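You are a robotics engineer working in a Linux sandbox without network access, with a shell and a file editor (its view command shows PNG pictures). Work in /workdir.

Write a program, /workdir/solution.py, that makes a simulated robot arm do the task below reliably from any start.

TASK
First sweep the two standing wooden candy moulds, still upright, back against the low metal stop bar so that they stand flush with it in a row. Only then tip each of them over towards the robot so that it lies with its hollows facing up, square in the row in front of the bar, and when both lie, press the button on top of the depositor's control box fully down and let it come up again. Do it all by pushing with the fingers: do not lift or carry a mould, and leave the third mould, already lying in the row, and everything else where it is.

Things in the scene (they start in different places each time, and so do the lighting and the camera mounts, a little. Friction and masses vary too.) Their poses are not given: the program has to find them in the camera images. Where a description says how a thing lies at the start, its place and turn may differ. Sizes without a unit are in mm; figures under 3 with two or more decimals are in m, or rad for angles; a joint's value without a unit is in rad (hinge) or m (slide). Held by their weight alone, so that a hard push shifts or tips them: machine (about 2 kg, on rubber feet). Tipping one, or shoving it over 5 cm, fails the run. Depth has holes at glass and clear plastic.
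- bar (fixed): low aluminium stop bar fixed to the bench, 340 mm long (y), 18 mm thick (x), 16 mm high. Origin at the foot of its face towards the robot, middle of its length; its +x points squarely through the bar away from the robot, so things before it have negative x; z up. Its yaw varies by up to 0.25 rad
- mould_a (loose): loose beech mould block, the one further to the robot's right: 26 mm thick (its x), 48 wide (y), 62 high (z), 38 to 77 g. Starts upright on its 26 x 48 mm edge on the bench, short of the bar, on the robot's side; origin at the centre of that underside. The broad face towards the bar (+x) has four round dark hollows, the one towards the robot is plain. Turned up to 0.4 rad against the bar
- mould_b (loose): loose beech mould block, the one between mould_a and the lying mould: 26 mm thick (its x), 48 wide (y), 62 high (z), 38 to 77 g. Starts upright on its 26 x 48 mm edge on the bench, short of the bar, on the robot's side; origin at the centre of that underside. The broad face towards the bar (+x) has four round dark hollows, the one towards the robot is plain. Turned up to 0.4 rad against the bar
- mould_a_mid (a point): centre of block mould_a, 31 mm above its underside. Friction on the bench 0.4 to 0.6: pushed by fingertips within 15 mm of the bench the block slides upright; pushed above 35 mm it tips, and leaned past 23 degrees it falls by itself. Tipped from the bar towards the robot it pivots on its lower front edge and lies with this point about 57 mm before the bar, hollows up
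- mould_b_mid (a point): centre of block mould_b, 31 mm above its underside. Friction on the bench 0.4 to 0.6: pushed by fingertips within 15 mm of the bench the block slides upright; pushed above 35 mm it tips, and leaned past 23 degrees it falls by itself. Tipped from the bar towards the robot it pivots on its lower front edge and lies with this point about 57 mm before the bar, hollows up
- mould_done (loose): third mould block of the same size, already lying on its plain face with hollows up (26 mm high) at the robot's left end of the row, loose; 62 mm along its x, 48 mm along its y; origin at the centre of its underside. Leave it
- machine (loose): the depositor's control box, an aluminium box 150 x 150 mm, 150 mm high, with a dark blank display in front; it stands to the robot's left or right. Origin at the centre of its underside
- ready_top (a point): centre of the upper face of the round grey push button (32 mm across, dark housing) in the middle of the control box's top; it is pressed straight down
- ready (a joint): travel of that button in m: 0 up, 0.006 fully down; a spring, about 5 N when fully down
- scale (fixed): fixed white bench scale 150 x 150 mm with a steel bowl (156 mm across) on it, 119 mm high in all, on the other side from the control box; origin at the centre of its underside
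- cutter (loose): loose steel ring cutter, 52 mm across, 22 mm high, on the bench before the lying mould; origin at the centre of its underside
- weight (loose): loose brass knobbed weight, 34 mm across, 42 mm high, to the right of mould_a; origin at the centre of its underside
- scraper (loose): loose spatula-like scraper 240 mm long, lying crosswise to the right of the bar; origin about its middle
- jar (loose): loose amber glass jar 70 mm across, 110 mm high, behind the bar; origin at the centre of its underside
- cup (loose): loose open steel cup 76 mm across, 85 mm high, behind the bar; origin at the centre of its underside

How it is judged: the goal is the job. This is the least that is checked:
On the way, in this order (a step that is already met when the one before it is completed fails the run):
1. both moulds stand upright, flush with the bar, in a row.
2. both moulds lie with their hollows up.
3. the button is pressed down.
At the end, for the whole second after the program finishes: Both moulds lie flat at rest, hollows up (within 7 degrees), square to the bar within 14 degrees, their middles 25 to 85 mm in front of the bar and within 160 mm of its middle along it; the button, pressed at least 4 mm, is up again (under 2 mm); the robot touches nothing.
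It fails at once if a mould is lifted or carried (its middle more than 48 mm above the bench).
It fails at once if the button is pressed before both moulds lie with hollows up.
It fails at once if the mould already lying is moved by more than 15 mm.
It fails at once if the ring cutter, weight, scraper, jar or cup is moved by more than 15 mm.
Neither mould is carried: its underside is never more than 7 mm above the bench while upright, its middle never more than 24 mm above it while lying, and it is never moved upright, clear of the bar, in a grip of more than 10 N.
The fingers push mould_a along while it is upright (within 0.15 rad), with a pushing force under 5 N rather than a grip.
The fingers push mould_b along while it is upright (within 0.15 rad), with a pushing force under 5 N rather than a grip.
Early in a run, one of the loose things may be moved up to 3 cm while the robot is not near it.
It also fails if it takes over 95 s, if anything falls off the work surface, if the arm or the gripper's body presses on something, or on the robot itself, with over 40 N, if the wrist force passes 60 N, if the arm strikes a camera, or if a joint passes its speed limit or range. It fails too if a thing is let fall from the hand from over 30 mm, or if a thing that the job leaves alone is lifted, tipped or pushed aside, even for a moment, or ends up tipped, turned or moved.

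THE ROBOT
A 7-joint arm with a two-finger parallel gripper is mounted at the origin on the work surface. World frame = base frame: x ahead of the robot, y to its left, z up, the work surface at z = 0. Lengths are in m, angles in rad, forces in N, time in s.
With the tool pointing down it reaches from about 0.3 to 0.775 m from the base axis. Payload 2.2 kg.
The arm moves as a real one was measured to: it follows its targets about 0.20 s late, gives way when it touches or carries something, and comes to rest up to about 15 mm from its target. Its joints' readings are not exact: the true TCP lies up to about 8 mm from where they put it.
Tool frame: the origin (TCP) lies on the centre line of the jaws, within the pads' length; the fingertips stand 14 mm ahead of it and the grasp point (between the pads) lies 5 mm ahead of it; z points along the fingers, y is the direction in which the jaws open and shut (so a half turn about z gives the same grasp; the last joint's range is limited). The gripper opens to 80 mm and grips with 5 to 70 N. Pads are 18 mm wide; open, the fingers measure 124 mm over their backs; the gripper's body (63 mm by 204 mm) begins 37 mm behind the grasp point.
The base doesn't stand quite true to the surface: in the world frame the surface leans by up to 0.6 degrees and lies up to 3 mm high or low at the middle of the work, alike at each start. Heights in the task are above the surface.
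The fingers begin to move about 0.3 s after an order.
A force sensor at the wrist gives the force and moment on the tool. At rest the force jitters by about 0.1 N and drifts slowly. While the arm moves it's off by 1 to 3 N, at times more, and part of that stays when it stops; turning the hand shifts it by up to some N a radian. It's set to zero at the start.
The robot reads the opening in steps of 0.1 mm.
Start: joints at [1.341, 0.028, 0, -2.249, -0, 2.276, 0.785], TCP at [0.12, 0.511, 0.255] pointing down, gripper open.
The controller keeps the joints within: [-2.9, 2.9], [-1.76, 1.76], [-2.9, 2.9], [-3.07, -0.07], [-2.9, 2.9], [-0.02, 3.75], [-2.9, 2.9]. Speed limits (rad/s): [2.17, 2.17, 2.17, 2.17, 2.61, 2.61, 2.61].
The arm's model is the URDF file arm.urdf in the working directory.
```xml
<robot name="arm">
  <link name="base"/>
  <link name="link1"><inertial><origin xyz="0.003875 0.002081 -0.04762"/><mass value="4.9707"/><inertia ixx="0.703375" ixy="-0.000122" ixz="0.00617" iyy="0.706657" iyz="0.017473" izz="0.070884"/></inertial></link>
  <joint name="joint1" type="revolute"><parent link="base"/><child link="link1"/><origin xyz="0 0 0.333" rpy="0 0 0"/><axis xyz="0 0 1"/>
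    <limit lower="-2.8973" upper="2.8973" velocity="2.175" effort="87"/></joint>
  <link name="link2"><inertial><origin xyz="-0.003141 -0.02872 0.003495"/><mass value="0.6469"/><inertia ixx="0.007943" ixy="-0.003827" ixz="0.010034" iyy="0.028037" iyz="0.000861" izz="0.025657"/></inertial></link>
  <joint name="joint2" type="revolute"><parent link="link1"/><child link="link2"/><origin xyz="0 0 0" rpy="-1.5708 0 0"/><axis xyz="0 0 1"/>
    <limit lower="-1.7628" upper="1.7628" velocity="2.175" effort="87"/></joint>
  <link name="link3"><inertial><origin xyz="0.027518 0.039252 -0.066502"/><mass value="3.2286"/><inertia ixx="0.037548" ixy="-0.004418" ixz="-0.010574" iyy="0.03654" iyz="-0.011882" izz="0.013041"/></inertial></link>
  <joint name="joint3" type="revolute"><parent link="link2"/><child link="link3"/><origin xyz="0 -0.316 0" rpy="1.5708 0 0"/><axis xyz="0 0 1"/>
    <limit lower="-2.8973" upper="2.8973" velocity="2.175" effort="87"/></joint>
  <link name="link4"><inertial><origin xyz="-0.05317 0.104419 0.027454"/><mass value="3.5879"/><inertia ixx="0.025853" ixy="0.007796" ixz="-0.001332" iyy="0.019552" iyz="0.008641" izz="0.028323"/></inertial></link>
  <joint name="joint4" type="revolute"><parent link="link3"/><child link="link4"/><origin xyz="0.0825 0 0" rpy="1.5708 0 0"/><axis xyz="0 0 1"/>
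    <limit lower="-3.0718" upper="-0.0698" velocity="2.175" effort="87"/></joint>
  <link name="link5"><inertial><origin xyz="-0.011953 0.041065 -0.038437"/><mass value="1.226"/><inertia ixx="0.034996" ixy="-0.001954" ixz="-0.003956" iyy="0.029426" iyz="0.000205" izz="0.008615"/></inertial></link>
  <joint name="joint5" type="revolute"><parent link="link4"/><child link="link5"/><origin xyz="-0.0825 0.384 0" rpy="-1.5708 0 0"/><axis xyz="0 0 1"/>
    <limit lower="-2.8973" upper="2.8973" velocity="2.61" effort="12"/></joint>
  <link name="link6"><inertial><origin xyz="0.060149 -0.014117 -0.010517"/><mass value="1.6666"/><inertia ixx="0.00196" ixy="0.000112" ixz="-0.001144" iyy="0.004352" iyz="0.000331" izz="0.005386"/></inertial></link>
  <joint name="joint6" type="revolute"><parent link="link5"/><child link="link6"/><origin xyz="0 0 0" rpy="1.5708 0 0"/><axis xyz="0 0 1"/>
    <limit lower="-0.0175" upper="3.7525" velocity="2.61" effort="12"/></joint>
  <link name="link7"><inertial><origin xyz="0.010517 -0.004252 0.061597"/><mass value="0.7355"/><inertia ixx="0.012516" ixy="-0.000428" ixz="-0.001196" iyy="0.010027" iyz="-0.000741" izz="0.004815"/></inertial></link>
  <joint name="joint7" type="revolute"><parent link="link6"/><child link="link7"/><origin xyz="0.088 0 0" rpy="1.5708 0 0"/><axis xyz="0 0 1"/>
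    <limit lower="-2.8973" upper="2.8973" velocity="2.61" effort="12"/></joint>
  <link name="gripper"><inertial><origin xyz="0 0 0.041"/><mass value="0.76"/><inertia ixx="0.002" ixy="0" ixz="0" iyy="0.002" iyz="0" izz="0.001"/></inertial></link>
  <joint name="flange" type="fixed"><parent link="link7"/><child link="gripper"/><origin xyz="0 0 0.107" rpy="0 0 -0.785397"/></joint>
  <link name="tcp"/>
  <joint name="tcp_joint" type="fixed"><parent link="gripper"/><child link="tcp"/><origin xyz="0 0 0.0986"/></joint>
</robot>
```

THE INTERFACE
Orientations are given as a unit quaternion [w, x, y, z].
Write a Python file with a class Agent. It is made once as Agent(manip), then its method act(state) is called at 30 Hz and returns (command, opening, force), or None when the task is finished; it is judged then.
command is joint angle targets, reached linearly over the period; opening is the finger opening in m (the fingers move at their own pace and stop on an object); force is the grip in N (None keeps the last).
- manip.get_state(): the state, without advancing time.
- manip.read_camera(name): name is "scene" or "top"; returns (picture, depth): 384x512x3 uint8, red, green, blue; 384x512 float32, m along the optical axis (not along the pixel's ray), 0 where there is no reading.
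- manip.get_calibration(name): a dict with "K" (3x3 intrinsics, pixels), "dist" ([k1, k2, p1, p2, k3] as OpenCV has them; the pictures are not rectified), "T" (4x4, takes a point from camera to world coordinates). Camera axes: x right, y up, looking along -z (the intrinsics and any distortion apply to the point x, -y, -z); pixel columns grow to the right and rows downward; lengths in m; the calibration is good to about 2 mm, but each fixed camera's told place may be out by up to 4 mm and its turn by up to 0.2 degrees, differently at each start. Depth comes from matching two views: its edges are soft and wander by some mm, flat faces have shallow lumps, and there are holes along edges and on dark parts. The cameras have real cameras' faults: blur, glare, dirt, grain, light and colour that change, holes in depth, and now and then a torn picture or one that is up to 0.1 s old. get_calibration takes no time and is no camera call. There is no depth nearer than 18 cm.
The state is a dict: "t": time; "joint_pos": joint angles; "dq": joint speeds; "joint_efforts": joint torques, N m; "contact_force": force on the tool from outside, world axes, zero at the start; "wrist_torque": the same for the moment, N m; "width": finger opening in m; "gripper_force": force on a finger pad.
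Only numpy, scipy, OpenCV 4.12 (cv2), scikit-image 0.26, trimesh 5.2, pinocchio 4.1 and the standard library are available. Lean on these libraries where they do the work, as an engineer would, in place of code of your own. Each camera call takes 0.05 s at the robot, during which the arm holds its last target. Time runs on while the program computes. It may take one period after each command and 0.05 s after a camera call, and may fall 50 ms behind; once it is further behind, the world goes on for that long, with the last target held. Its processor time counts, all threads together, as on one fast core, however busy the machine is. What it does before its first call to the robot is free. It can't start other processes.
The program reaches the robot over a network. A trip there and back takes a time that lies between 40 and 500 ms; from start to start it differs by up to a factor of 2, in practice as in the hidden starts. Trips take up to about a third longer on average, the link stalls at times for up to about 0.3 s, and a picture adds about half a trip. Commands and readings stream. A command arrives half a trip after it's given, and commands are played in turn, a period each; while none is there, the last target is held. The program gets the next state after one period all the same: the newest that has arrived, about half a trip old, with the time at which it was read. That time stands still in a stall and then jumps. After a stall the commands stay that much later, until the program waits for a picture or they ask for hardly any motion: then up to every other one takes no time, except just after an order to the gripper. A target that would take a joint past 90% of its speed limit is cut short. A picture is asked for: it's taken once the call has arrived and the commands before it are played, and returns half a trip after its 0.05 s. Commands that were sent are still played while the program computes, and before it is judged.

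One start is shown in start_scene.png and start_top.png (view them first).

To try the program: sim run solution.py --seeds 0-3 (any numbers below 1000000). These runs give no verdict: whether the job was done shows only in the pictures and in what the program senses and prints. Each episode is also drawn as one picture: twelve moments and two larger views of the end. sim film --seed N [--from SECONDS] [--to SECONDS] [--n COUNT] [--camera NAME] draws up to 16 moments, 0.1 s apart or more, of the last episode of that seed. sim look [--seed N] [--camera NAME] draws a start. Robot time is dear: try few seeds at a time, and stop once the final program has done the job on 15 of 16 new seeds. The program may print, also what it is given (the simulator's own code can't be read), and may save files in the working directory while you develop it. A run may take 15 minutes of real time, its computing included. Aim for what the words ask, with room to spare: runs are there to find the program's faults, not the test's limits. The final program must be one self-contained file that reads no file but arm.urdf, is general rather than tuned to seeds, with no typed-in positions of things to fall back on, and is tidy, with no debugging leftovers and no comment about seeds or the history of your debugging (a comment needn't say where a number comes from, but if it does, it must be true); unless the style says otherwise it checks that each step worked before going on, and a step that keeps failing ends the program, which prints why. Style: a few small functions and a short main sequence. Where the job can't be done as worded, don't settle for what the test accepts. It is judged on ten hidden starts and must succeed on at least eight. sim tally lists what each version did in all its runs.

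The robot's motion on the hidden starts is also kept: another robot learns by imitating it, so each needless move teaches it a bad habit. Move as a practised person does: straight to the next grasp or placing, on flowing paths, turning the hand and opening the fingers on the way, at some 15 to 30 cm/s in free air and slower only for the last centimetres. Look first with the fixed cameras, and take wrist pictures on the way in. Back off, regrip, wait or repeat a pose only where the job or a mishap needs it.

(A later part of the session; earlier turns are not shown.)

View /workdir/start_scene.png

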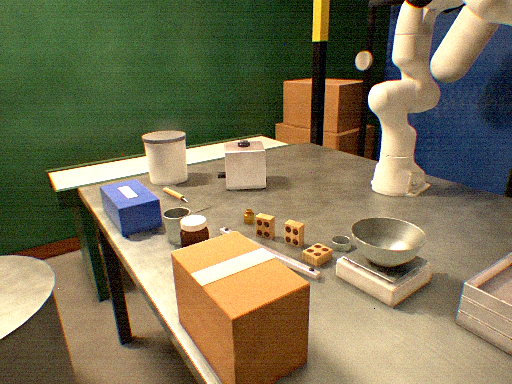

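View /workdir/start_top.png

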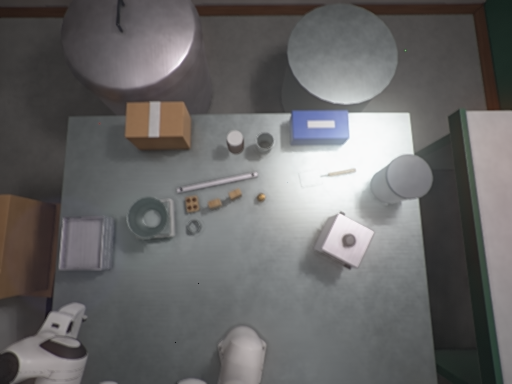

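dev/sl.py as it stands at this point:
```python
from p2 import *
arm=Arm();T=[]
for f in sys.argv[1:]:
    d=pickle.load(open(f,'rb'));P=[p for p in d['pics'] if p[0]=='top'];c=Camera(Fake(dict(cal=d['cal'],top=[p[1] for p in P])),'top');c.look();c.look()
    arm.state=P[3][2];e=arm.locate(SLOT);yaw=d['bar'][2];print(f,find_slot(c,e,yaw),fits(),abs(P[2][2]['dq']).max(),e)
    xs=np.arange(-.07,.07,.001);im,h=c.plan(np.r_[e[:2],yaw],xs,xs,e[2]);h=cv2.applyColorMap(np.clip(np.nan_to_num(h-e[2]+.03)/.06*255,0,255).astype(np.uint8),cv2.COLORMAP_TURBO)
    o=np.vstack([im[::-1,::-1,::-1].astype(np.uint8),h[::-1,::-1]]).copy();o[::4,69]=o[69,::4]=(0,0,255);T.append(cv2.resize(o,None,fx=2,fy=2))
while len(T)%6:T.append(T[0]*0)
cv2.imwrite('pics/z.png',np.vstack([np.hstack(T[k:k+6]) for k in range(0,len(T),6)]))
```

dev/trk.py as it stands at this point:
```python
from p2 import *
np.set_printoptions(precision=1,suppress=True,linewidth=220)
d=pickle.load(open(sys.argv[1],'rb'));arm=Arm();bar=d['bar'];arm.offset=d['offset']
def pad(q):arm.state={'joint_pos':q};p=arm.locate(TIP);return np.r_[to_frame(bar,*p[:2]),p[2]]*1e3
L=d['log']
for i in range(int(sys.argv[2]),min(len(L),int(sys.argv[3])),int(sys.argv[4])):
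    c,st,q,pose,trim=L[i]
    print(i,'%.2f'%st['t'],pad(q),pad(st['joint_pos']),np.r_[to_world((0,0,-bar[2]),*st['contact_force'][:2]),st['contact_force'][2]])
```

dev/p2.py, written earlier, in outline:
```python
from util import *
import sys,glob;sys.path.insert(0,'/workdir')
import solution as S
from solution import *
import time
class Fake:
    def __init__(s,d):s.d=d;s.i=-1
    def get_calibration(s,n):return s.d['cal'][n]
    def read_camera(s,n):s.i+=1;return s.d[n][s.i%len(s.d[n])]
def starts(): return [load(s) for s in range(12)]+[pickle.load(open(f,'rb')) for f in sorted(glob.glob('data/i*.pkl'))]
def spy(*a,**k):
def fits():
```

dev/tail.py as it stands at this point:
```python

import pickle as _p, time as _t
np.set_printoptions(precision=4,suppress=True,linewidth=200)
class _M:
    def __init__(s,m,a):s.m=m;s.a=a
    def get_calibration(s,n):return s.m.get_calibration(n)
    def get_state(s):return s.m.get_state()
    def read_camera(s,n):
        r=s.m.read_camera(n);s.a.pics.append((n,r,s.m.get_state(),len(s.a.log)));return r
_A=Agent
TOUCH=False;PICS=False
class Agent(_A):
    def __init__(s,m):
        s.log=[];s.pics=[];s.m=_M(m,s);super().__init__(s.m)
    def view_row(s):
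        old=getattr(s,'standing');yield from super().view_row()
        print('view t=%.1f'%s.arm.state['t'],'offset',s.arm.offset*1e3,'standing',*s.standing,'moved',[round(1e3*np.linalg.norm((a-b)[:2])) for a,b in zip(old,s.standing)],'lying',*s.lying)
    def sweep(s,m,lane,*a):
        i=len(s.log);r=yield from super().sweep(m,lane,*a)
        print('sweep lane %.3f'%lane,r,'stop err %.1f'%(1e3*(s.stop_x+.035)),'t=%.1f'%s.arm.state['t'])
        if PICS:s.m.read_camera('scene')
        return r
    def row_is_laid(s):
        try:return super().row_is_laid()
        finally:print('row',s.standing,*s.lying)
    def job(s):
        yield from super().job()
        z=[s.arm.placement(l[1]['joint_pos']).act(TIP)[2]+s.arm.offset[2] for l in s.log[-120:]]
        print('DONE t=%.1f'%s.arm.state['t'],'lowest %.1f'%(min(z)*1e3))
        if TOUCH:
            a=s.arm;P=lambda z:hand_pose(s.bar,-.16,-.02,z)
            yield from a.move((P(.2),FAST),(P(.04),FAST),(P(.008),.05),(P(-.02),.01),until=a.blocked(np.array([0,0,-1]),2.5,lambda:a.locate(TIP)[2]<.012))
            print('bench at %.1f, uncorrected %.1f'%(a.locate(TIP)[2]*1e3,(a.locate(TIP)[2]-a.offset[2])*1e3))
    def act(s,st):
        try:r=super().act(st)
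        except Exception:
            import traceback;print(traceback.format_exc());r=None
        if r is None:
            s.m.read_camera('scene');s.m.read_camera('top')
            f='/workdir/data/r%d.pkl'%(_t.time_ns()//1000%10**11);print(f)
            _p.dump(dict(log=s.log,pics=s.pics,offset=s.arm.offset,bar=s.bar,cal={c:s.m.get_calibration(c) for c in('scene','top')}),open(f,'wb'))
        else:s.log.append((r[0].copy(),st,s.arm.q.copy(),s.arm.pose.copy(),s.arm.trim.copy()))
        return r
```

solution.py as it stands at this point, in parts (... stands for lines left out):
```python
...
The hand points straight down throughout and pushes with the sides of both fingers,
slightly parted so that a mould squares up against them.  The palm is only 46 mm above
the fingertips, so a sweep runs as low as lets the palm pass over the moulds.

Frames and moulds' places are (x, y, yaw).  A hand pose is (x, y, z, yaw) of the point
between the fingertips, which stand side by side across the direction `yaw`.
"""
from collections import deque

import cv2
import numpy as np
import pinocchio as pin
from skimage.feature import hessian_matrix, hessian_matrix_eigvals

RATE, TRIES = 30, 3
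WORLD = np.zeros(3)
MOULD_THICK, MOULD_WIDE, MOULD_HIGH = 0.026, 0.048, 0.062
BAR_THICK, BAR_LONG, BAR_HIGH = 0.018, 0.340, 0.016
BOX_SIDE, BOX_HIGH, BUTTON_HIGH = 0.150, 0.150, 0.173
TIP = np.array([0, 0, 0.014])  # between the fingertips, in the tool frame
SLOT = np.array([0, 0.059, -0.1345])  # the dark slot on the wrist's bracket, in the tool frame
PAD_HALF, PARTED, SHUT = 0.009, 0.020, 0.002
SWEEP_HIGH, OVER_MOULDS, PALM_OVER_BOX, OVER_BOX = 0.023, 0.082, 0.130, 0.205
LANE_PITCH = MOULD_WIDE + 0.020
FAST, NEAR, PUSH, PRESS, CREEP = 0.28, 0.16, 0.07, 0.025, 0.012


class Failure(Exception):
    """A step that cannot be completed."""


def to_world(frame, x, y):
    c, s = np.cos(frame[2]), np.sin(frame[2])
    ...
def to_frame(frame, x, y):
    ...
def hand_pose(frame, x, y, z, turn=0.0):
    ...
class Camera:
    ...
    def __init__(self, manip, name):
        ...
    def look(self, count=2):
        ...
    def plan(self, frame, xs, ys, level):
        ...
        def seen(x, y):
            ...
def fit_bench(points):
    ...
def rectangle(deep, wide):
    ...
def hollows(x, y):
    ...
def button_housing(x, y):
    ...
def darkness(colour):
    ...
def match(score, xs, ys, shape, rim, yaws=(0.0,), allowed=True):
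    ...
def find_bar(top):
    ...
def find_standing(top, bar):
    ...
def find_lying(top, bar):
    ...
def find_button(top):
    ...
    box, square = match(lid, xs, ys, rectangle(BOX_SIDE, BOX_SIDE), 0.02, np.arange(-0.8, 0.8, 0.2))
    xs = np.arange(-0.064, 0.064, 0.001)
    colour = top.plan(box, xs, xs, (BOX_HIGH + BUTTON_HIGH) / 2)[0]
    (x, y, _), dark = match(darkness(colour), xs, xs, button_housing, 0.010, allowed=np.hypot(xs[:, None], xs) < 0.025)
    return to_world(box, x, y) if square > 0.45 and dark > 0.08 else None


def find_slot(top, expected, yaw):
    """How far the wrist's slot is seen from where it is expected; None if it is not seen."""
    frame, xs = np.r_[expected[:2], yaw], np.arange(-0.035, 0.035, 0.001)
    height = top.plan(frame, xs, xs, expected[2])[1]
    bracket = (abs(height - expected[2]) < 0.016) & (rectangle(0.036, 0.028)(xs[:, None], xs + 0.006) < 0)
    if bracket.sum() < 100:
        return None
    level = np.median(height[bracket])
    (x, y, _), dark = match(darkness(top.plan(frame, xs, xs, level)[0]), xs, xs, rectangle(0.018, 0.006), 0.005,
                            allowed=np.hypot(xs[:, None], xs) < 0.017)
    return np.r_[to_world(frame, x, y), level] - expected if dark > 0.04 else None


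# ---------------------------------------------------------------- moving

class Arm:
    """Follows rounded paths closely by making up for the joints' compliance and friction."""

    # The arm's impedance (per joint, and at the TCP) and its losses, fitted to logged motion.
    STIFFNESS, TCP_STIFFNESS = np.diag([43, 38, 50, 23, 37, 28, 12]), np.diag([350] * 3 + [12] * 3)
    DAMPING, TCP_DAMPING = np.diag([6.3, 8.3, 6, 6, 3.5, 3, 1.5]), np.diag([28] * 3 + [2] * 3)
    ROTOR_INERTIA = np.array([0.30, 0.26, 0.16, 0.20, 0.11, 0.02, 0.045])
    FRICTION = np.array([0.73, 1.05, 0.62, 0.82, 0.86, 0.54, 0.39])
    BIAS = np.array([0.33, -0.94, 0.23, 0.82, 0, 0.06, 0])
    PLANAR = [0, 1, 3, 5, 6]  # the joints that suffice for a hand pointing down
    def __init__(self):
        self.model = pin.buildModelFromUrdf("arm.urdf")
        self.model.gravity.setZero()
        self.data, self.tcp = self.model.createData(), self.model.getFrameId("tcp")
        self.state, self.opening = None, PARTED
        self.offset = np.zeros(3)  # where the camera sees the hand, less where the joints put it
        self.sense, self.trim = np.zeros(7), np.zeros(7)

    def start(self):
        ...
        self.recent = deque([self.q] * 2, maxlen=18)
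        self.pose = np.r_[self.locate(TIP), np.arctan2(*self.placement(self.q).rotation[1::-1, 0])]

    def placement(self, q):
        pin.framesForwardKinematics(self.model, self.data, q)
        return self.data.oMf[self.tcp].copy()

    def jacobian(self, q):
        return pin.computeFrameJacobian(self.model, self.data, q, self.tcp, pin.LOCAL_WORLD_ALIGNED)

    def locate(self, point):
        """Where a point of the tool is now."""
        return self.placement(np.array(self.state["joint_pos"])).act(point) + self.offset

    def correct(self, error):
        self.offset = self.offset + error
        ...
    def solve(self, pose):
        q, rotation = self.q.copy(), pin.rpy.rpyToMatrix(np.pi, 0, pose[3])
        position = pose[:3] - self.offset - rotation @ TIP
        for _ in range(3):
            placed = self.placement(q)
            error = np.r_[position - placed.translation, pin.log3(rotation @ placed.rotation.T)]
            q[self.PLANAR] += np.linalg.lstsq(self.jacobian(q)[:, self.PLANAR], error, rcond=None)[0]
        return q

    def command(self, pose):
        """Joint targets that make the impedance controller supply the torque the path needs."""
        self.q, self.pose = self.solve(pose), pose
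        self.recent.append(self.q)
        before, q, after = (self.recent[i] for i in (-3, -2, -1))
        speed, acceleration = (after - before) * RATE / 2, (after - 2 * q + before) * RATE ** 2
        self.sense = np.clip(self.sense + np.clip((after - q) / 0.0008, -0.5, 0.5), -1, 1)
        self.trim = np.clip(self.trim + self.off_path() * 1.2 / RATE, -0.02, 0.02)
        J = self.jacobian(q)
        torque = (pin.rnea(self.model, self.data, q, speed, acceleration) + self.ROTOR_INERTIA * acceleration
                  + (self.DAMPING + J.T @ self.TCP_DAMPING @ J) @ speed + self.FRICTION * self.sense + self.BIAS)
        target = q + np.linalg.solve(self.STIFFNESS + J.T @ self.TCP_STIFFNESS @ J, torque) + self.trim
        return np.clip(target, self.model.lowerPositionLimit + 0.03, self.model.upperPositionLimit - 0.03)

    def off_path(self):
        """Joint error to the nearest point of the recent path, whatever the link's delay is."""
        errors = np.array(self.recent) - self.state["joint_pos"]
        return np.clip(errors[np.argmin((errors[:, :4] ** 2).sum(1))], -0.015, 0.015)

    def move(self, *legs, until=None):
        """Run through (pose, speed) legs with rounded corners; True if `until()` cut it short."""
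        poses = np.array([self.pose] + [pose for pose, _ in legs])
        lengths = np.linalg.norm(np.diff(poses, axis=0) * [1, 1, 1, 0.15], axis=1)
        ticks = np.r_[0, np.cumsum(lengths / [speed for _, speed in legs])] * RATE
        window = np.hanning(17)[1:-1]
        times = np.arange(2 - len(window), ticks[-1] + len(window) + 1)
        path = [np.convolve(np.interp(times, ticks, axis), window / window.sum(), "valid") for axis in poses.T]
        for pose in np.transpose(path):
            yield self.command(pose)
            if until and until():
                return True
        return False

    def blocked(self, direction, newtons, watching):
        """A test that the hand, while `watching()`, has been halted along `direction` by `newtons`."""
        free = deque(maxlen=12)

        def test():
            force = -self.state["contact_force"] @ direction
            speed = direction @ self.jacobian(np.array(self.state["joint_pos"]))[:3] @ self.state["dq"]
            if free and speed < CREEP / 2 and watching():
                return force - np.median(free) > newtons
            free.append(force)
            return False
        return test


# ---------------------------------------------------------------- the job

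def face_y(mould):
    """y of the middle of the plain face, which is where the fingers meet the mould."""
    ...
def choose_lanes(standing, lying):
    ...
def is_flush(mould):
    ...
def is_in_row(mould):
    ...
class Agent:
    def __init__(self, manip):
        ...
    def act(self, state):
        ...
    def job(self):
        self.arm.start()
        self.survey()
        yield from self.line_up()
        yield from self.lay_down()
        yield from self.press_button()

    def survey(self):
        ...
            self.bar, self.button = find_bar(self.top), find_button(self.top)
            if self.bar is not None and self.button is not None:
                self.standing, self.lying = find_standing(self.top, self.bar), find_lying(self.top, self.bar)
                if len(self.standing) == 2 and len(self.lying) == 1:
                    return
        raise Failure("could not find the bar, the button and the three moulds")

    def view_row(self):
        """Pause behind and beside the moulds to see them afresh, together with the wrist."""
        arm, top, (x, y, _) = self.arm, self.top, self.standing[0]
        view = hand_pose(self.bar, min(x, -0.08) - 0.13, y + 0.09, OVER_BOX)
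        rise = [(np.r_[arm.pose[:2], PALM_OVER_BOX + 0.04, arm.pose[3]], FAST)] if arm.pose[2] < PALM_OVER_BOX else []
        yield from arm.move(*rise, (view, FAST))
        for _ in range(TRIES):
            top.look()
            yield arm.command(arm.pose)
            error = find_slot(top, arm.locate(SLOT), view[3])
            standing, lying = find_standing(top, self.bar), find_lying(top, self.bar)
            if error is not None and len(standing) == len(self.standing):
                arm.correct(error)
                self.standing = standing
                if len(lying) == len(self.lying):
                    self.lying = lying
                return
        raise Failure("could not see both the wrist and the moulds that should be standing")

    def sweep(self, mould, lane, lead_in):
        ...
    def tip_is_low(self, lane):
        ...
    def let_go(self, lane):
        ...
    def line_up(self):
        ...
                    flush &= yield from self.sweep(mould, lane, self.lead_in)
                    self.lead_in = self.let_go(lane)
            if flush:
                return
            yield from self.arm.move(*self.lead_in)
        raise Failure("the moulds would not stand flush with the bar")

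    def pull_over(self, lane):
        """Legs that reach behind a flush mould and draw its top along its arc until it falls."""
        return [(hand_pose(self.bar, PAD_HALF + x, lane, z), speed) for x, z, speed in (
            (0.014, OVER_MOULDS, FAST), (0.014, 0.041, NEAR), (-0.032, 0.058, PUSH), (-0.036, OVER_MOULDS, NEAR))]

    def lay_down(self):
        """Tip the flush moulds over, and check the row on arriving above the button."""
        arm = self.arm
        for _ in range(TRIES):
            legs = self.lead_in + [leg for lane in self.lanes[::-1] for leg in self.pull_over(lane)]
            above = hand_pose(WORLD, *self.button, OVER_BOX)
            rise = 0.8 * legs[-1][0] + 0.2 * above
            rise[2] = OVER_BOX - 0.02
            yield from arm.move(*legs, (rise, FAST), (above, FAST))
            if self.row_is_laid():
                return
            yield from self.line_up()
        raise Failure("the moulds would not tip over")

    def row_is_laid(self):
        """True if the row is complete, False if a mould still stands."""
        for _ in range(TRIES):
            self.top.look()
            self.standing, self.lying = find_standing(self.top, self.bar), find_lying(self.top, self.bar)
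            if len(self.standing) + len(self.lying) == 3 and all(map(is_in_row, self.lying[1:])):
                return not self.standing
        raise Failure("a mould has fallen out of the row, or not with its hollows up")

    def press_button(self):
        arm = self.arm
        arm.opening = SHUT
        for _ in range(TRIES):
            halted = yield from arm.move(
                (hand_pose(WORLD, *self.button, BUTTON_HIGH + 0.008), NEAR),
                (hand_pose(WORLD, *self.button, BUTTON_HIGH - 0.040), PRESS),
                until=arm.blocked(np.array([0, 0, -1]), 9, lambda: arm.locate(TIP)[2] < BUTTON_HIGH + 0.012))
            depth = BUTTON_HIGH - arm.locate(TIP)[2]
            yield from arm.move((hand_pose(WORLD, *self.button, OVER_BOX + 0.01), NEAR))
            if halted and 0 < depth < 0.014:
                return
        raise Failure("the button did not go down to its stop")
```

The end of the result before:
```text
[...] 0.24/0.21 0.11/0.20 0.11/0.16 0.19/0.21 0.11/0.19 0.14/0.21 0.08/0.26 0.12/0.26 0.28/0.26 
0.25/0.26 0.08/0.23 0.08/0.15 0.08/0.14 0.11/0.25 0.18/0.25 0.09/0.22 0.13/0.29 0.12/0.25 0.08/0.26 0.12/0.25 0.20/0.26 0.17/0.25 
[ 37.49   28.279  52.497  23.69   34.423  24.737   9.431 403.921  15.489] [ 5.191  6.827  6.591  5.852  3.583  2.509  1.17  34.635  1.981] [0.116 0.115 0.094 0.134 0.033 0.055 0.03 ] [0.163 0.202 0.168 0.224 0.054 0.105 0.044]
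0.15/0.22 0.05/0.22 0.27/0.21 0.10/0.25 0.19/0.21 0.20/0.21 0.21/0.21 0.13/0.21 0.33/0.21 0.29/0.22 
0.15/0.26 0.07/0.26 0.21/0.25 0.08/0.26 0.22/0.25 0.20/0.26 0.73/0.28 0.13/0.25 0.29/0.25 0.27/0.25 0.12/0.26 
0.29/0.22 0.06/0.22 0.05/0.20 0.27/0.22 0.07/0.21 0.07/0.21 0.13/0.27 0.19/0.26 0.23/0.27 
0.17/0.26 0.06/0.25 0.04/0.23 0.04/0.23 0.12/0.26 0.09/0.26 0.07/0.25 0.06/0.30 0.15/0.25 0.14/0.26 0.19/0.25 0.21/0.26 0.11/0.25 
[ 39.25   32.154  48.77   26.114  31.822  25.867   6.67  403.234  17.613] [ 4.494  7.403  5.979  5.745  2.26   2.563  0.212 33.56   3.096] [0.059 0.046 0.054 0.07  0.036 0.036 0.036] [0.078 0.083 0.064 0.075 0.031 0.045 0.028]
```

```bash
cd /workdir; python - <<'E'
s=open('solution.py').read()
def rep(a,b):
    global s
    assert a in s,a
    s=s.replace(a,b)
def between(a,b,new):
    global s
    i=s.index(a);j=s.index(b,i);s=s[:i]+new+s[j:]
between("    # The arm's impedance","    PLANAR",'''    # The arm's impedance (per joint, and at the flange) and its losses, fitted to logged motion.
    STIFFNESS, FLANGE_STIFFNESS = np.diag([39, 30, 50, 25, 34, 25, 10]), np.diag([400] * 3 + [15] * 3)
    DAMPING, FLANGE_DAMPING = np.diag([5.4, 7.2, 6.5, 5.9, 3.5, 2.6, 1.2]), np.diag([35] * 3 + [2] * 3)
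    ROTOR_INERTIA = np.array([0.26, 0.20, 0.14, 0.15, 0.10, 0.04, 0.04])
    FRICTION = np.array([0.74, 0.42, 0.60, 0.74, 0.86, 0.55, 0.39])
    FRICTION_PER_LOAD = np.array([0, 0.018, 0, 0.006, 0, 0, 0])
    BIAS, BIAS_PER_LOAD = np.array([0.33, -0.21, 0.24, 0.48, 0, 0, 0]), 0.021
''')
rep('''        self.model.gravity.setZero()
        self.data, self.tcp = self.model.createData(), self.model.getFrameId("tcp")
''','''        self.data = self.model.createData()
        self.tcp, self.flange = self.model.getFrameId("tcp"), self.model.getFrameId("gripper")
''')
between("    def jacobian","    def locate",'''    def jacobian(self, q, frame):
        return pin.computeFrameJacobian(self.model, self.data, q, frame, pin.LOCAL_WORLD_ALIGNED)

''')
rep("self.jacobian(q)[:, self.PLANAR]","self.jacobian(q, self.tcp)[:, self.PLANAR]")
between("        J = self.jacobian(q)\n","        return np.clip(target",'''        J, load = self.jacobian(q, self.flange), pin.computeGeneralizedGravity(self.model, self.data, q).copy()
        torque = (pin.rnea(self.model, self.data, q, speed, acceleration) - load + self.ROTOR_INERTIA * acceleration
                  + (self.DAMPING + J.T @ self.FLANGE_DAMPING @ J) @ speed
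                  + (self.FRICTION + self.FRICTION_PER_LOAD * abs(load)) * self.sense
                  + self.BIAS + self.BIAS_PER_LOAD * load)
        target = q + np.linalg.solve(self.STIFFNESS + J.T @ self.FLANGE_STIFFNESS @ J, torque) + self.trim
''')
between("    def blocked","\n\n# ------",'''    def blocked(self, direction, newtons, watching):
        """A test that the hand is halted along `direction` by `newtons` while `watching()`, or has struck something."""
        free = deque(maxlen=12)

        def test():
            force = np.array(self.state["contact_force"])
            speed = direction @ self.jacobian(np.array(self.state["joint_pos"]), self.tcp)[:3] @ self.state["dq"]
            if free and speed < CREEP / 2 and watching():
                return np.median(free) - force @ direction > newtons
            free.append(force @ direction)
            return np.linalg.norm(force) > STRUCK
        return test
''')
rep("CREEP = 0.28, 0.16, 0.07, 0.025, 0.012\n","CREEP = 0.28, 0.16, 0.07, 0.025, 0.012\nSTRUCK = 14.0\n")
between("def find_slot","\n\n# ------",'''def find_slot(top, expected, yaw):
    """How far the wrist's slot is seen from where it is expected; None if it is not seen."""
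    xs, seen = np.arange(-0.035, 0.035, 0.001), expected
    for reach in (0.017, 0.004):
        frame = np.r_[seen[:2], yaw]
        colour, height = top.plan(frame, xs, xs, seen[2])
        (x, y, _), dark = match(darkness(colour), xs, xs, rectangle(0.018, 0.006), 0.005,
                                allowed=np.hypot(xs[:, None], xs) < reach)
        bracket = height[rectangle(0.030, 0.018)(xs[:, None] - x, xs - y + 0.005) < 0]
        bracket = bracket[abs(bracket - expected[2]) < 0.016]
        if dark < 0.04 or len(bracket) < 100:
            return None
        seen = np.r_[to_world(frame, x, y), np.median(bracket)]
    return seen - expected
''')
between("    def view_row","    def pull_over",'''    def view_row(self, lead_in):
        """Pause behind and beside the moulds to see them afresh, with the wrist's slot turned into view."""
        arm, top, (x, y, _) = self.arm, self.top, self.standing[0]
        x, y = to_world(self.bar, min(x, -0.08) - 0.13, y + 0.12)
        view = np.array([x, y, OVER_BOX, np.arctan2(y, x) + 0.6])
        yield from arm.move(*lead_in, (view, FAST))
        for _ in range(TRIES):
            top.look()
            yield arm.command(arm.pose)
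            error = find_slot(top, arm.locate(SLOT), view[3])
            standing, lying = find_standing(top, self.bar), find_lying(top, self.bar)
            if error is not None and len(standing) == len(self.standing):
                arm.correct(error)
                self.standing = standing
                if len(lying) == len(self.lying):
                    self.lying = lying
                return
        raise Failure("could not see both the wrist and the moulds that should be standing")

    def fingers(self):
        """Where the fingertips are, in the bar's frame."""
        x, y, z = self.arm.locate(TIP)
        return np.r_[to_frame(self.bar, x, y), z]

    def sweep(self, mould, lane, lead_in):
        """Push a standing mould up to the bar at y = `lane`; True if it was felt to arrive flush."""
        arm, bar = self.arm, self.bar
        face_x, flush_x = mould[0] - MOULD_THICK / 2 - PAD_HALF, -MOULD_THICK - PAD_HALF
        slope = np.clip((lane - face_y(mould)) / max(flush_x - face_x, 0.01), -0.5, 0.5)
        behind = 0.016 + 0.020 * abs(mould[2])
        x, y = face_x - behind, face_y(mould) - slope * behind
        high = PALM_OVER_BOX if arm.pose[2] > PALM_OVER_BOX else OVER_MOULDS

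        def arrived():
            return np.all(abs(self.fingers() - (flush_x, lane, SWEEP_HIGH)) < 0.007)

        halted = yield from arm.move(
            *lead_in, (hand_pose(bar, x, y, high), FAST), (hand_pose(bar, x, y, SWEEP_HIGH + 0.002), NEAR),
            (hand_pose(bar, flush_x - 0.006, lane, SWEEP_HIGH), PUSH),
            (hand_pose(bar, flush_x + 0.016, lane, SWEEP_HIGH), CREEP),
            until=arm.blocked(np.array([np.cos(bar[2]), np.sin(bar[2]), 0]), 1.5, arrived))
        return halted and arrived()

    def let_go(self, high):
        """Legs that leave a swept mould without dragging it and rise to `high`."""
        x, y, z = self.fingers()
        return [(hand_pose(self.bar, x - 0.014, y, z + 0.003), NEAR), (hand_pose(self.bar, x - 0.014, y, high), FAST)]

    def line_up(self):
        """Sweep every standing mould flush with the bar, looking again if one does not feel right."""
        lead_in = []
        for _ in range(TRIES):
            yield from self.view_row(lead_in)
            lanes, lead_in = choose_lanes(self.standing, self.lying), []
            for mould, lane in zip(self.standing, lanes):
                if is_flush(mould):
                    continue
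                if not (yield from self.sweep(mould, lane, lead_in)):
                    lead_in = self.let_go(OVER_BOX)
                    break
                lead_in = self.let_go(OVER_MOULDS)
            else:
                return lanes, lead_in
        raise Failure("the moulds would not stand flush with the bar")

''')
between("    def lay_down","    def row_is_laid",'''    def lay_down(self, lanes, lead_in):
        """Tip the flush moulds over, and check the row on arriving above the button."""
        for attempt in range(TRIES):
            if attempt:
                lanes, lead_in = yield from self.line_up()
            legs = [leg for lane in lanes[::-1] for leg in self.pull_over(lane)]
            above = hand_pose(WORLD, *self.button, OVER_BOX)
            rise = 0.8 * legs[-1][0] + 0.2 * above
            rise[2] = OVER_BOX - 0.02
            yield from self.arm.move(*lead_in, *legs, (rise, FAST), (above, FAST))
            if self.row_is_laid():
                return
        raise Failure("the moulds would not tip over")

''')
rep('''        yield from self.line_up()
        yield from self.lay_down()
''','''        lanes, lead_in = yield from self.line_up()
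        yield from self.lay_down(lanes, lead_in)
''')
s=s[:s.index("    def press_button")]+'''    def press_button(self):
        """Press until the button's stop is felt at the right height, and let it up again."""
        arm = self.arm
        for attempt in range(TRIES):
            if attempt:
                yield from arm.move((hand_pose(self.bar, -0.10, 0, OVER_BOX), FAST))
                self.top.look()
                if (button := find_button(self.top)) is not None:
                    self.button = button
            above = hand_pose(WORLD, *self.button, OVER_BOX)
            halted = yield from arm.move(
                (above, FAST), (hand_pose(WORLD, *self.button, BUTTON_HIGH + 0.006), NEAR),
                (hand_pose(WORLD, *self.button, BUTTON_HIGH - 0.045), PRESS),
                until=arm.blocked(np.array([0, 0, -1]), 8, lambda: arm.locate(TIP)[2] < BUTTON_HIGH + 0.008))
            depth = BUTTON_HIGH - arm.locate(TIP)[2]
            yield from arm.move((above, NEAR))
            if halted and abs(depth - BUTTON_TRAVEL) < 0.006:
                return
        raise Failure("the button did not go down to its stop")
'''
rep("BOX_SIDE, BOX_HIGH, BUTTON_HIGH = 0.150, 0.150, 0.173","BOX_SIDE, BOX_HIGH, BUTTON_HIGH, BUTTON_TRAVEL = 0.150, 0.150, 0.173, 0.006")
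rep("PAD_HALF, PARTED, SHUT = 0.009, 0.020, 0.002","PAD_HALF, PARTED, SHUT = 0.009, 0.020, 0.002")
rep('''            yield from self.arm.move(*lead_in, *legs, (rise, FAST), (above, FAST))
''','''            yield from self.arm.move(*lead_in, *legs, (rise, FAST), (above, FAST), shut_for=len(lead_in) + len(legs))
''') if False else None
open('solution.py','w').write(s)
t=open('dev/tail.py').read()
t=t.replace("def view_row(s):","def view_row(s,l):").replace("super().view_row()","super().view_row(l)").replace("s.stop_x","s.fingers()[0]")
open('dev/tail.py','w').write(t)
E
grep -n "SHUT" solution.py
```

```text
24:PAD_HALF, PARTED, SHUT = 0.009, 0.020, 0.002
```

```bash
cd /workdir; python - <<'E'
s=open('solution.py').read()
def rep(a,b):
    global s
    assert a in s,a
    s=s.replace(a,b)
def between(a,b,new):
    global s
    i=s.index(a);j=s.index(b,i);s=s[:i]+new+s[j:]
rep("import deque","import deque, namedtuple")
rep("STRUCK = 14.0\n",'''STRUCK = 14.0

Leg = namedtuple("Leg", "pose speed opening", defaults=[PARTED])
''')
between("    def move","    def blocked",'''    def move(self, *legs, until=None):
        """Run through straight legs with rounded corners; True if `until()` cut it short."""
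        ends, speeds, openings = zip(*(Leg(*leg) for leg in legs))
        poses = np.array([self.pose, *ends])
        ticks = np.r_[0, np.cumsum(np.linalg.norm(np.diff(poses, axis=0) * [1, 1, 1, 0.15], axis=1) / speeds)] * RATE
        window = np.hanning(17)[1:-1]
        times = np.arange(2 - len(window), ticks[-1] + len(window) + 1)
        path = [np.convolve(np.interp(times, ticks, axis), window / window.sum(), "valid") for axis in poses.T]
        for tick, pose in enumerate(np.transpose(path)):
            self.opening = openings[np.searchsorted(ticks[1:-1], tick - len(window) / 2)]
            yield self.command(pose)
            if until and until():
                return True
        return False

''')
rep("(rise, FAST), (above, FAST))","(rise, FAST, SHUT), (above, FAST, SHUT))")
rep("0, OVER_BOX), FAST))","0, OVER_BOX), FAST, SHUT))")
rep("(above, FAST), (hand_pose(WORLD, *self.button, BUTTON_HIGH + 0.006), NEAR),","(above, FAST, SHUT), (hand_pose(WORLD, *self.button, BUTTON_HIGH + 0.006), NEAR, SHUT),")
rep("PRESS),","PRESS, SHUT),")
rep("arm.move((above, NEAR))","arm.move((above, NEAR, SHUT))")
open('solution.py','w').write(s)
E
sed -i 's/yaw=d\[.bar.\]\[2\]/yaw=d["log"][P[3][3]-1][3][3]/' dev/sl.py
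mv data/r*.pkl data/old; (cat solution.py dev/tail.py; echo "TOUCH=PICS=True") > dev/run.py; sim run dev/run.py --seeds 0-5; python dev/sl.py data/r*.pkl
```

View /workdir/pics/z.png

```text
seed 0: ran (25.17 s, 0.31 s of it while the program computed)
  peaks (forces smoothed over 0.04 s; joint_speed as a share of its limit): {'wrist_N': 15.72, 'joint_speed': 0.42}
  printed:
    view t=3.0 offset [-0.1819  3.601   1.6705] standing [-0.096  0.05  -0.45 ] [-0.074 -0.054  0.2  ] moved [2, 2] lying [-0.054  0.114 -0.06 ]
    sweep lane 0.046 True stop err -0.2 t=7.1
    sweep lane -0.057 True stop err -0.0 t=10.7
    row [] [-0.054  0.114 -0.06 ] [-0.058  0.042 -0.06 ] [-0.058 -0.054 -0.06 ]
    DONE t=19.6 lowest 170.5
    bench at 3.4, uncorrected 1.7
    /workdir/data/r15043088113.pkl
seed 1: ran (27.02 s, 0.3 s of it while the program computed)
  peaks (forces smoothed over 0.04 s; joint_speed as a share of its limit): {'wrist_N': 17.47, 'joint_speed': 0.47}
  printed:
    view t=3.2 offset [-5.8671  7.9106  0.6929] standing [-0.092  0.01   0.05 ] [-0.11  -0.082 -0.1  ] moved [0, 2] lying [-0.056  0.124  0.   ]
    sweep lane 0.009 True stop err 1.0 t=7.1
    sweep lane -0.081 True stop err 0.7 t=11.2
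    row [] [-0.056  0.124  0.   ] [-0.056  0.01   0.   ] [-0.056 -0.08   0.   ]
    DONE t=20.8 lowest 169.1
    bench at 2.1, uncorrected 1.4
    /workdir/data/r15044425685.pkl
seed 2: ran (26.79 s, 0.29 s of it while the program computed)
  peaks (forces smoothed over 0.04 s; joint_speed as a share of its limit): {'wrist_N': 20.36, 'joint_speed': 0.45}
  printed:
    view t=2.9 offset [ 1.1414  2.7744 -2.9043] standing [-0.114  0.034 -0.3  ] [-0.088 -0.068 -0.4  ] moved [0, 0] lying [-0.054  0.12   0.06 ]
    sweep lane 0.038 True stop err 4.3 t=7.5
    sweep lane -0.063 True stop err 3.6 t=11.5
    row [] [-0.054  0.12   0.06 ] [-0.056  0.036 -0.06 ] [-0.056 -0.066 -0.06 ]
    DONE t=20.6 lowest 165.1
    bench at -1.4, uncorrected 1.5
    /workdir/data/r15043544753.pkl
seed 3: ran (26.57 s, 0.29 s of it while the program computed)
  peaks (forces smoothed over 0.04 s; joint_speed as a share of its limit): {'wrist_N': 16.1, 'joint_speed': 0.41}
  printed:
    view t=3.5 offset [-1.167   1.6242  0.4276] standing [-0.076  0.01   0.05 ] [-0.13  -0.084 -0.3  ] moved [0, 0] lying [-0.054  0.12   0.06 ]
    sweep lane 0.009 True stop err 3.7 t=7.3
    sweep lane -0.080 True stop err 3.4 t=12.0
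    row [] [-0.054  0.12   0.06 ] [-0.054  0.012  0.   ] [-0.054 -0.082  0.   ]
    DONE t=20.7 lowest 167.6
    bench at 2.3, uncorrected 1.9
    /workdir/data/r15044800425.pkl
seed 4: ran (26.24 s, 0.27 s of it while the program computed)
  peaks (forces smoothed over 0.04 s; joint_speed as a share of its limit): {'wrist_N': 16.03, 'joint_speed': 0.46}
  printed:
    view t=3.2 offset [-4.4436  2.2923  2.4506] standing [-0.068  0.038 -0.15 ] [-0.088 -0.078 -0.3  ] moved [0, 0] lying [-0.054  0.13   0.   ]
    sweep lane 0.040 True stop err 2.2 t=7.3
    sweep lane -0.074 True stop err 0.7 t=11.4
    row [] [-0.054  0.132  0.   ] [-0.056  0.038  0.   ] [-0.056 -0.076  0.   ]
    DONE t=20.6 lowest 170.8
    bench at 3.7, uncorrected 1.3
    /workdir/data/r15062081083.pkl
seed 5: ran (19.09 s, 0.19 s of it while the program computed)
  peaks (forces smoothed over 0.04 s; joint_speed as a share of its limit): {'wrist_N': 11.62, 'joint_speed': 0.45}
  printed:
    view t=2.6 offset [-5.8009  1.5327 -0.6951] standing [-0.13   0.062 -0.2  ] [-0.13  -0.076 -0.45 ] moved [0, 2] lying [-0.054  0.132  0.06 ]
    sweep lane 0.064 True stop err 3.3 t=7.3
    sweep lane -0.070 False stop err 11.4 t=13.2
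    Stopped: could not see both the wrist and the moulds that should be standing
    /workdir/data/r15060290189.pkl
seed 0 drawn, picture: /workdir/pics/film_36_0.png
seed 1 drawn, picture: /workdir/pics/film_36_1.png
seed 2 drawn, picture: /workdir/pics/film_36_2.png
seed 3 drawn, picture: /workdir/pics/film_36_3.png
seed 4 drawn, picture: /workdir/pics/film_36_4.png
seed 5 drawn, picture: /workdir/pics/film_36_5.png
6 run
data/r15043088113.pkl [-0.     0.004  0.002] [0.175 0.175] 0.01077757822779236 [0.454 0.155 0.354]
data/r15043544753.pkl [ 0.001  0.003 -0.003] [0.499 0.5  ] 0.0077762171397814765 [0.484 0.255 0.353]
data/r15044425685.pkl [-0.006  0.008  0.001] [0.476 0.475] 0.008284164832035599 [0.465 0.175 0.354]
data/r15044800425.pkl [-0.001  0.002  0.   ] [0.533 0.532] 0.014081876132891224 [ 0.446 -0.036  0.354]
data/r15060290189.pkl [-0.006  0.002 -0.001] [0.353 0.353] 0.012493578332819296 [0.458 0.33  0.353]
data/r15062081083.pkl [-0.004  0.002  0.002] [0.48  0.478] 0.00738905305841362 [0.559 0.245 0.353]
```

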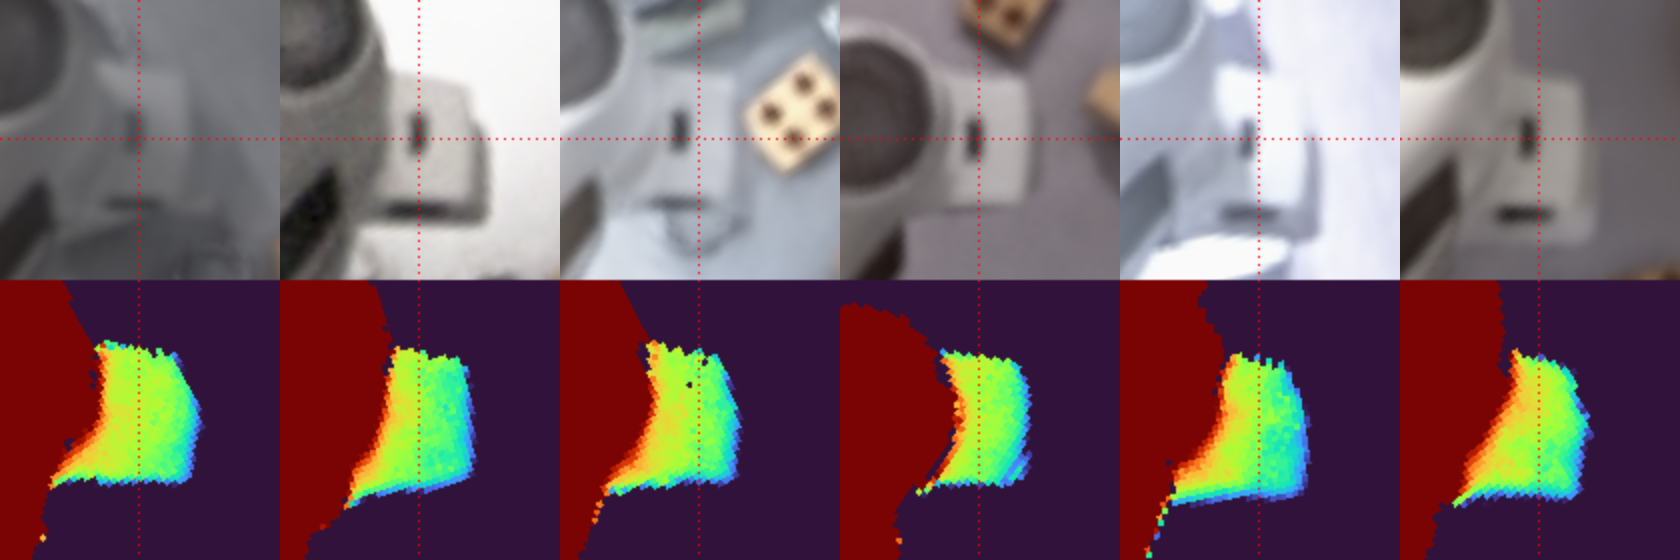

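```bash
cd /workdir; python dev/trk.py data/r15060290189.pkl 100 375 4; cat > dev/sc.py <<'E'
from p2 import *
T=[]
for f in sys.argv[1:]:
    d=pickle.load(open(f,'rb'));arm=Arm()
    for n,(im,D),st,i in [p for p in d['pics'] if p[0]=='scene'][:3]:
        arm.state=st;p=arm.locate(TIP) if i<len(d['log']) else np.r_[to_world(d['bar'],-.03,-.02),.02];u,v=proj(d['cal'][n],p+[0,0,.02]).astype(int);w=32
        T.append(cv2.resize(im[v-w:v+w,u-w:u+w,::-1],None,fx=5,fy=5,interpolation=cv2.INTER_CUBIC))
while len(T)%6:T.append(T[0]*0)
cv2.imwrite('pics/z.png',np.vstack([np.hstack(T[k:k+6]) for k in range(0,len(T),6)]))
E
python dev/sc.py data/r*.pkl
```

View /workdir/pics/z.png

```text
100 4.24 [-172.    64.7   61.2] [-173.1   67.3  106.3] [ 4.2 -0.6  0.5]
104 4.38 [-171.4   64.7   41.2] [-172.4   66.5   85.3] [ 4.  -1.3  0.4]
108 4.51 [-167.6   64.7   28.5] [-172.    65.7   63.8] [ 2.1 -0.5  0.1]
112 4.63 [-159.8   64.6   24.9] [-171.3   65.2   44.6] [ 3.4 -0.5 -1. ]
116 4.78 [-150.5   64.6   24.7] [-167.8   64.8   30. ] [ 1.6 -1.  -0.9]
120 4.91 [-141.2   64.5   24.5] [-160.    64.7   25.4] [ 2.3 -0.2 -0.8]
124 5.04 [-131.8   64.5   24.4] [-151.4   64.4   24.2] [ 2.9 -0.1 -0.4]
128 5.17 [-122.5   64.4   24.2] [-142.3   64.4   23.5] [ 2.8 -1.   0.7]
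132 5.31 [-113.2   64.4   24.1] [-133.    64.5   23.4] [ 2.9 -1.1 -0.1]
136 5.43 [-103.8   64.3   24. ] [-124.2   64.5   23.4] [ 2.4 -1.  -0.4]
140 5.58 [-94.5  64.3  23.8] [-114.1   64.5   23.4] [ 3.1 -0.8 -0.1]
144 5.71 [-85.2  64.2  23.7] [-104.7   64.4   23.4] [ 2.6 -0.8  0.6]
148 5.83 [-75.8  64.2  23.5] [-95.8  64.3  23.3] [ 2.3 -1.2  0.8]
152 5.97 [-66.5  64.1  23.4] [-85.8  64.2  23.3] [ 2.4 -0.9  0.3]
156 6.11 [-57.2  64.1  23.2] [-76.3  64.1  23.3] [ 2.5 -0.7 -0.3]
160 6.24 [-48.3  64.   23.1] [-66.9  64.1  23.2] [ 2.1 -0.7 -0.1]
164 6.37 [-42.  64.  23.] [-58.   64.   23.2] [ 2.7 -0.6 -0.2]
168 6.51 [-39.  64.  23.] [-48.5  63.9  23.1] [ 3.4 -1.2 -0.1]
172 6.64 [-37.4  64.   23. ] [-42.   63.9  23.1] [ 3.  -0.7  0.3]
176 6.78 [-35.8  64.   23. ] [-38.8  63.9  23.1] [ 2.2 -1.2  0.1]
180 6.91 [-34.2  64.   23. ] [-36.9  63.9  23.1] [ 2.5 -0.9  0. ]
184 7.04 [-32.6  64.   23. ] [-35.2  63.9  23.1] [ 2.5 -0.7  0.1]
188 7.17 [-31.  64.  23.] [-33.6  64.   23.1] [ 2.  -0.9  0.3]
192 7.31 [-29.4  64.   23. ] [-32.   64.   23.1] [ 2.1 -1.1  0.2]
196 7.67 [-30.5  64.   23.2] [-31.6  63.7  23.1] [-0.3 -1.5  1.3]
200 7.80 [-36.4  64.   28. ] [-31.6  63.7  23.1] [-0.3 -1.4  1.2]
204 7.94 [-44.   63.4  46.7] [-32.5  63.4  23.6] [ 3.7 -0.9 -0.9]
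208 8.07 [-53.1  56.4  70.4] [-38.2  63.1  32. ] [ 3.2 -1.  -1.6]
212 8.21 [-71.7  37.3  81. ] [-44.7  62.   53.8] [ 3.2 -0.3 -0.2]
216 8.34 [-97.2  11.3  82. ] [-57.   52.2  74. ] [3.6 1.2 1.1]
220 8.47 [-123.3  -15.4   82. ] [-78.2  30.3  81. ] [3.8 0.1 0.8]
224 8.61 [-148.9  -41.6   81.6] [-103.     3.9   81.6] [2.9 0.4 0.6]
228 8.74 [-168.4  -61.6   76.3] [-128.6  -22.8   81.6] [ 4.6 -0.9  0.1]
232 8.87 [-176.2  -69.6   61.3] [-151.5  -46.1   80.6] [ 2.8 -1.6  1.1]
236 9.01 [-176.5  -70.3   41.8] [-168.7  -63.3   72.8] [ 1.8 -2.   0.9]
240 9.14 [-172.8  -70.3   28.8] [-174.2  -68.5   56.4] [ 2.8 -1.   1.2]
244 9.28 [-165.1  -70.3   25. ] [-174.6  -69.4   38.1] [ 2.3 -1.3 -0.6]
248 9.41 [-155.8  -70.3   24.7] [-169.9  -69.6   28.4] [ 2.1 -0.7 -1.4]
252 9.54 [-146.5  -70.3   24.6] [-161.4  -69.7   26.2] [ 2.5 -1.2 -0.4]
256 9.68 [-137.2  -70.3   24.4] [-152.9  -69.9   25.4] [ 2.8 -0.8  0.7]
260 9.81 [-127.8  -70.3   24.3] [-144.   -70.    24.9] [ 2.3 -1.2  0.6]
264 9.94 [-118.5  -70.3   24.1] [-134.9  -70.    24.8] [ 1.9 -0.8  0.4]
268 10.07 [-109.2  -70.3   24. ] [-125.3  -70.7   26.7] [ 2.5 -1.5  1.5]
272 10.21 [-99.8 -70.3  23.9] [-115.5  -71.    27.2] [ 2.9 -1.   0.3]
276 10.33 [-90.5 -70.3  23.7] [-107.6  -70.4   26.9] [ 2.4 -0.8  0.8]
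280 10.47 [-81.2 -70.3  23.6] [-98.9 -69.7  26.7] [ 2.6 -0.2  0.2]
284 10.61 [-71.8 -70.3  23.5] [-89.7 -69.5  26.6] [ 1.4 -0.6  1.8]
288 10.74 [-62.5 -70.3  23.3] [-80.7 -69.5  26.5] [ 0.4 -0.3  4.9]
292 10.87 [-53.2 -70.3  23.2] [-72.2 -69.5  26.5] [ 0.9 -1.   3.4]
296 11.01 [-45.1 -70.3  23.1] [-62.5 -69.6  26.5] [ 0.5 -0.8  4.5]
300 11.14 [-40.4 -70.3  23. ] [-53.6 -69.7  26.4] [ 1.1 -0.2  4.7]
304 11.28 [-38.3 -70.3  23. ] [-47.3 -69.8  26.4] [-1.3 -0.5  6.6]
308 11.41 [-36.7 -70.3  23. ] [-44.5 -69.9  26.4] [ 0.3 -0.8  4.1]
312 11.54 [-35.1 -70.3  23. ] [-43.3 -69.9  26.4] [-1.5 -0.9  6.3]
316 11.68 [-33.5 -70.3  23. ] [-41.9 -69.9  26.3] [-3.4 -0.7  9.1]
320 11.81 [-31.9 -70.3  23. ] [-40.5 -69.9  26.3] [-3.4 -0.9  9. ]
324 11.94 [-30.3 -70.3  23. ] [-39.  -69.9  26.3] [-2.8 -0.7  8.7]
328 12.07 [-28.7 -70.3  23. ] [-37.7 -70.   26.3] [-3.  -0.3  8.9]
332 12.21 [-27.1 -70.3  23. ] [-36.4 -70.   26.3] [-2.9 -0.8  9.5]
336 12.34 [-25.5 -70.3  23. ] [-35.  -70.   26.3] [-3.4 -0.7  9.5]
340 12.47 [-23.9 -70.3  23. ] [-33.6 -70.1  26.3] [-3.1 -0.6  9.6]
344 12.61 [-22.3 -70.3  23. ] [-32.2 -70.1  26.3] [-3.7 -0.6  9.8]
348 12.74 [-20.7 -70.3  23. ] [-30.5 -70.2  26.3] [-3.4 -0.5  9.5]
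352 12.88 [-19.5 -70.3  23. ] [-28.3 -70.2  26.3] [-3.2 -0.6  8.9]
356 13.01 [-19.  -70.3  23. ] [-26.3 -70.4  26.3] [-3.5 -1.3  9. ]
360 13.14 [-19.  -70.3  23. ] [-24.4 -71.1  26.3] [-2.7 -1.1  8.5]
364 13.47 [-19.5 -70.4  23.2] [-22.2 -72.1  26.3] [-2.3 -2.   8.4]
368 13.60 [-24.3 -70.7  26. ] [-22.1 -72.2  26.3] [-2.8 -1.7  8.5]
372 13.73 [-32.8 -71.2  40.3] [-22.3 -72.2  26.4] [ 3.2 -0.9  2. ]
```

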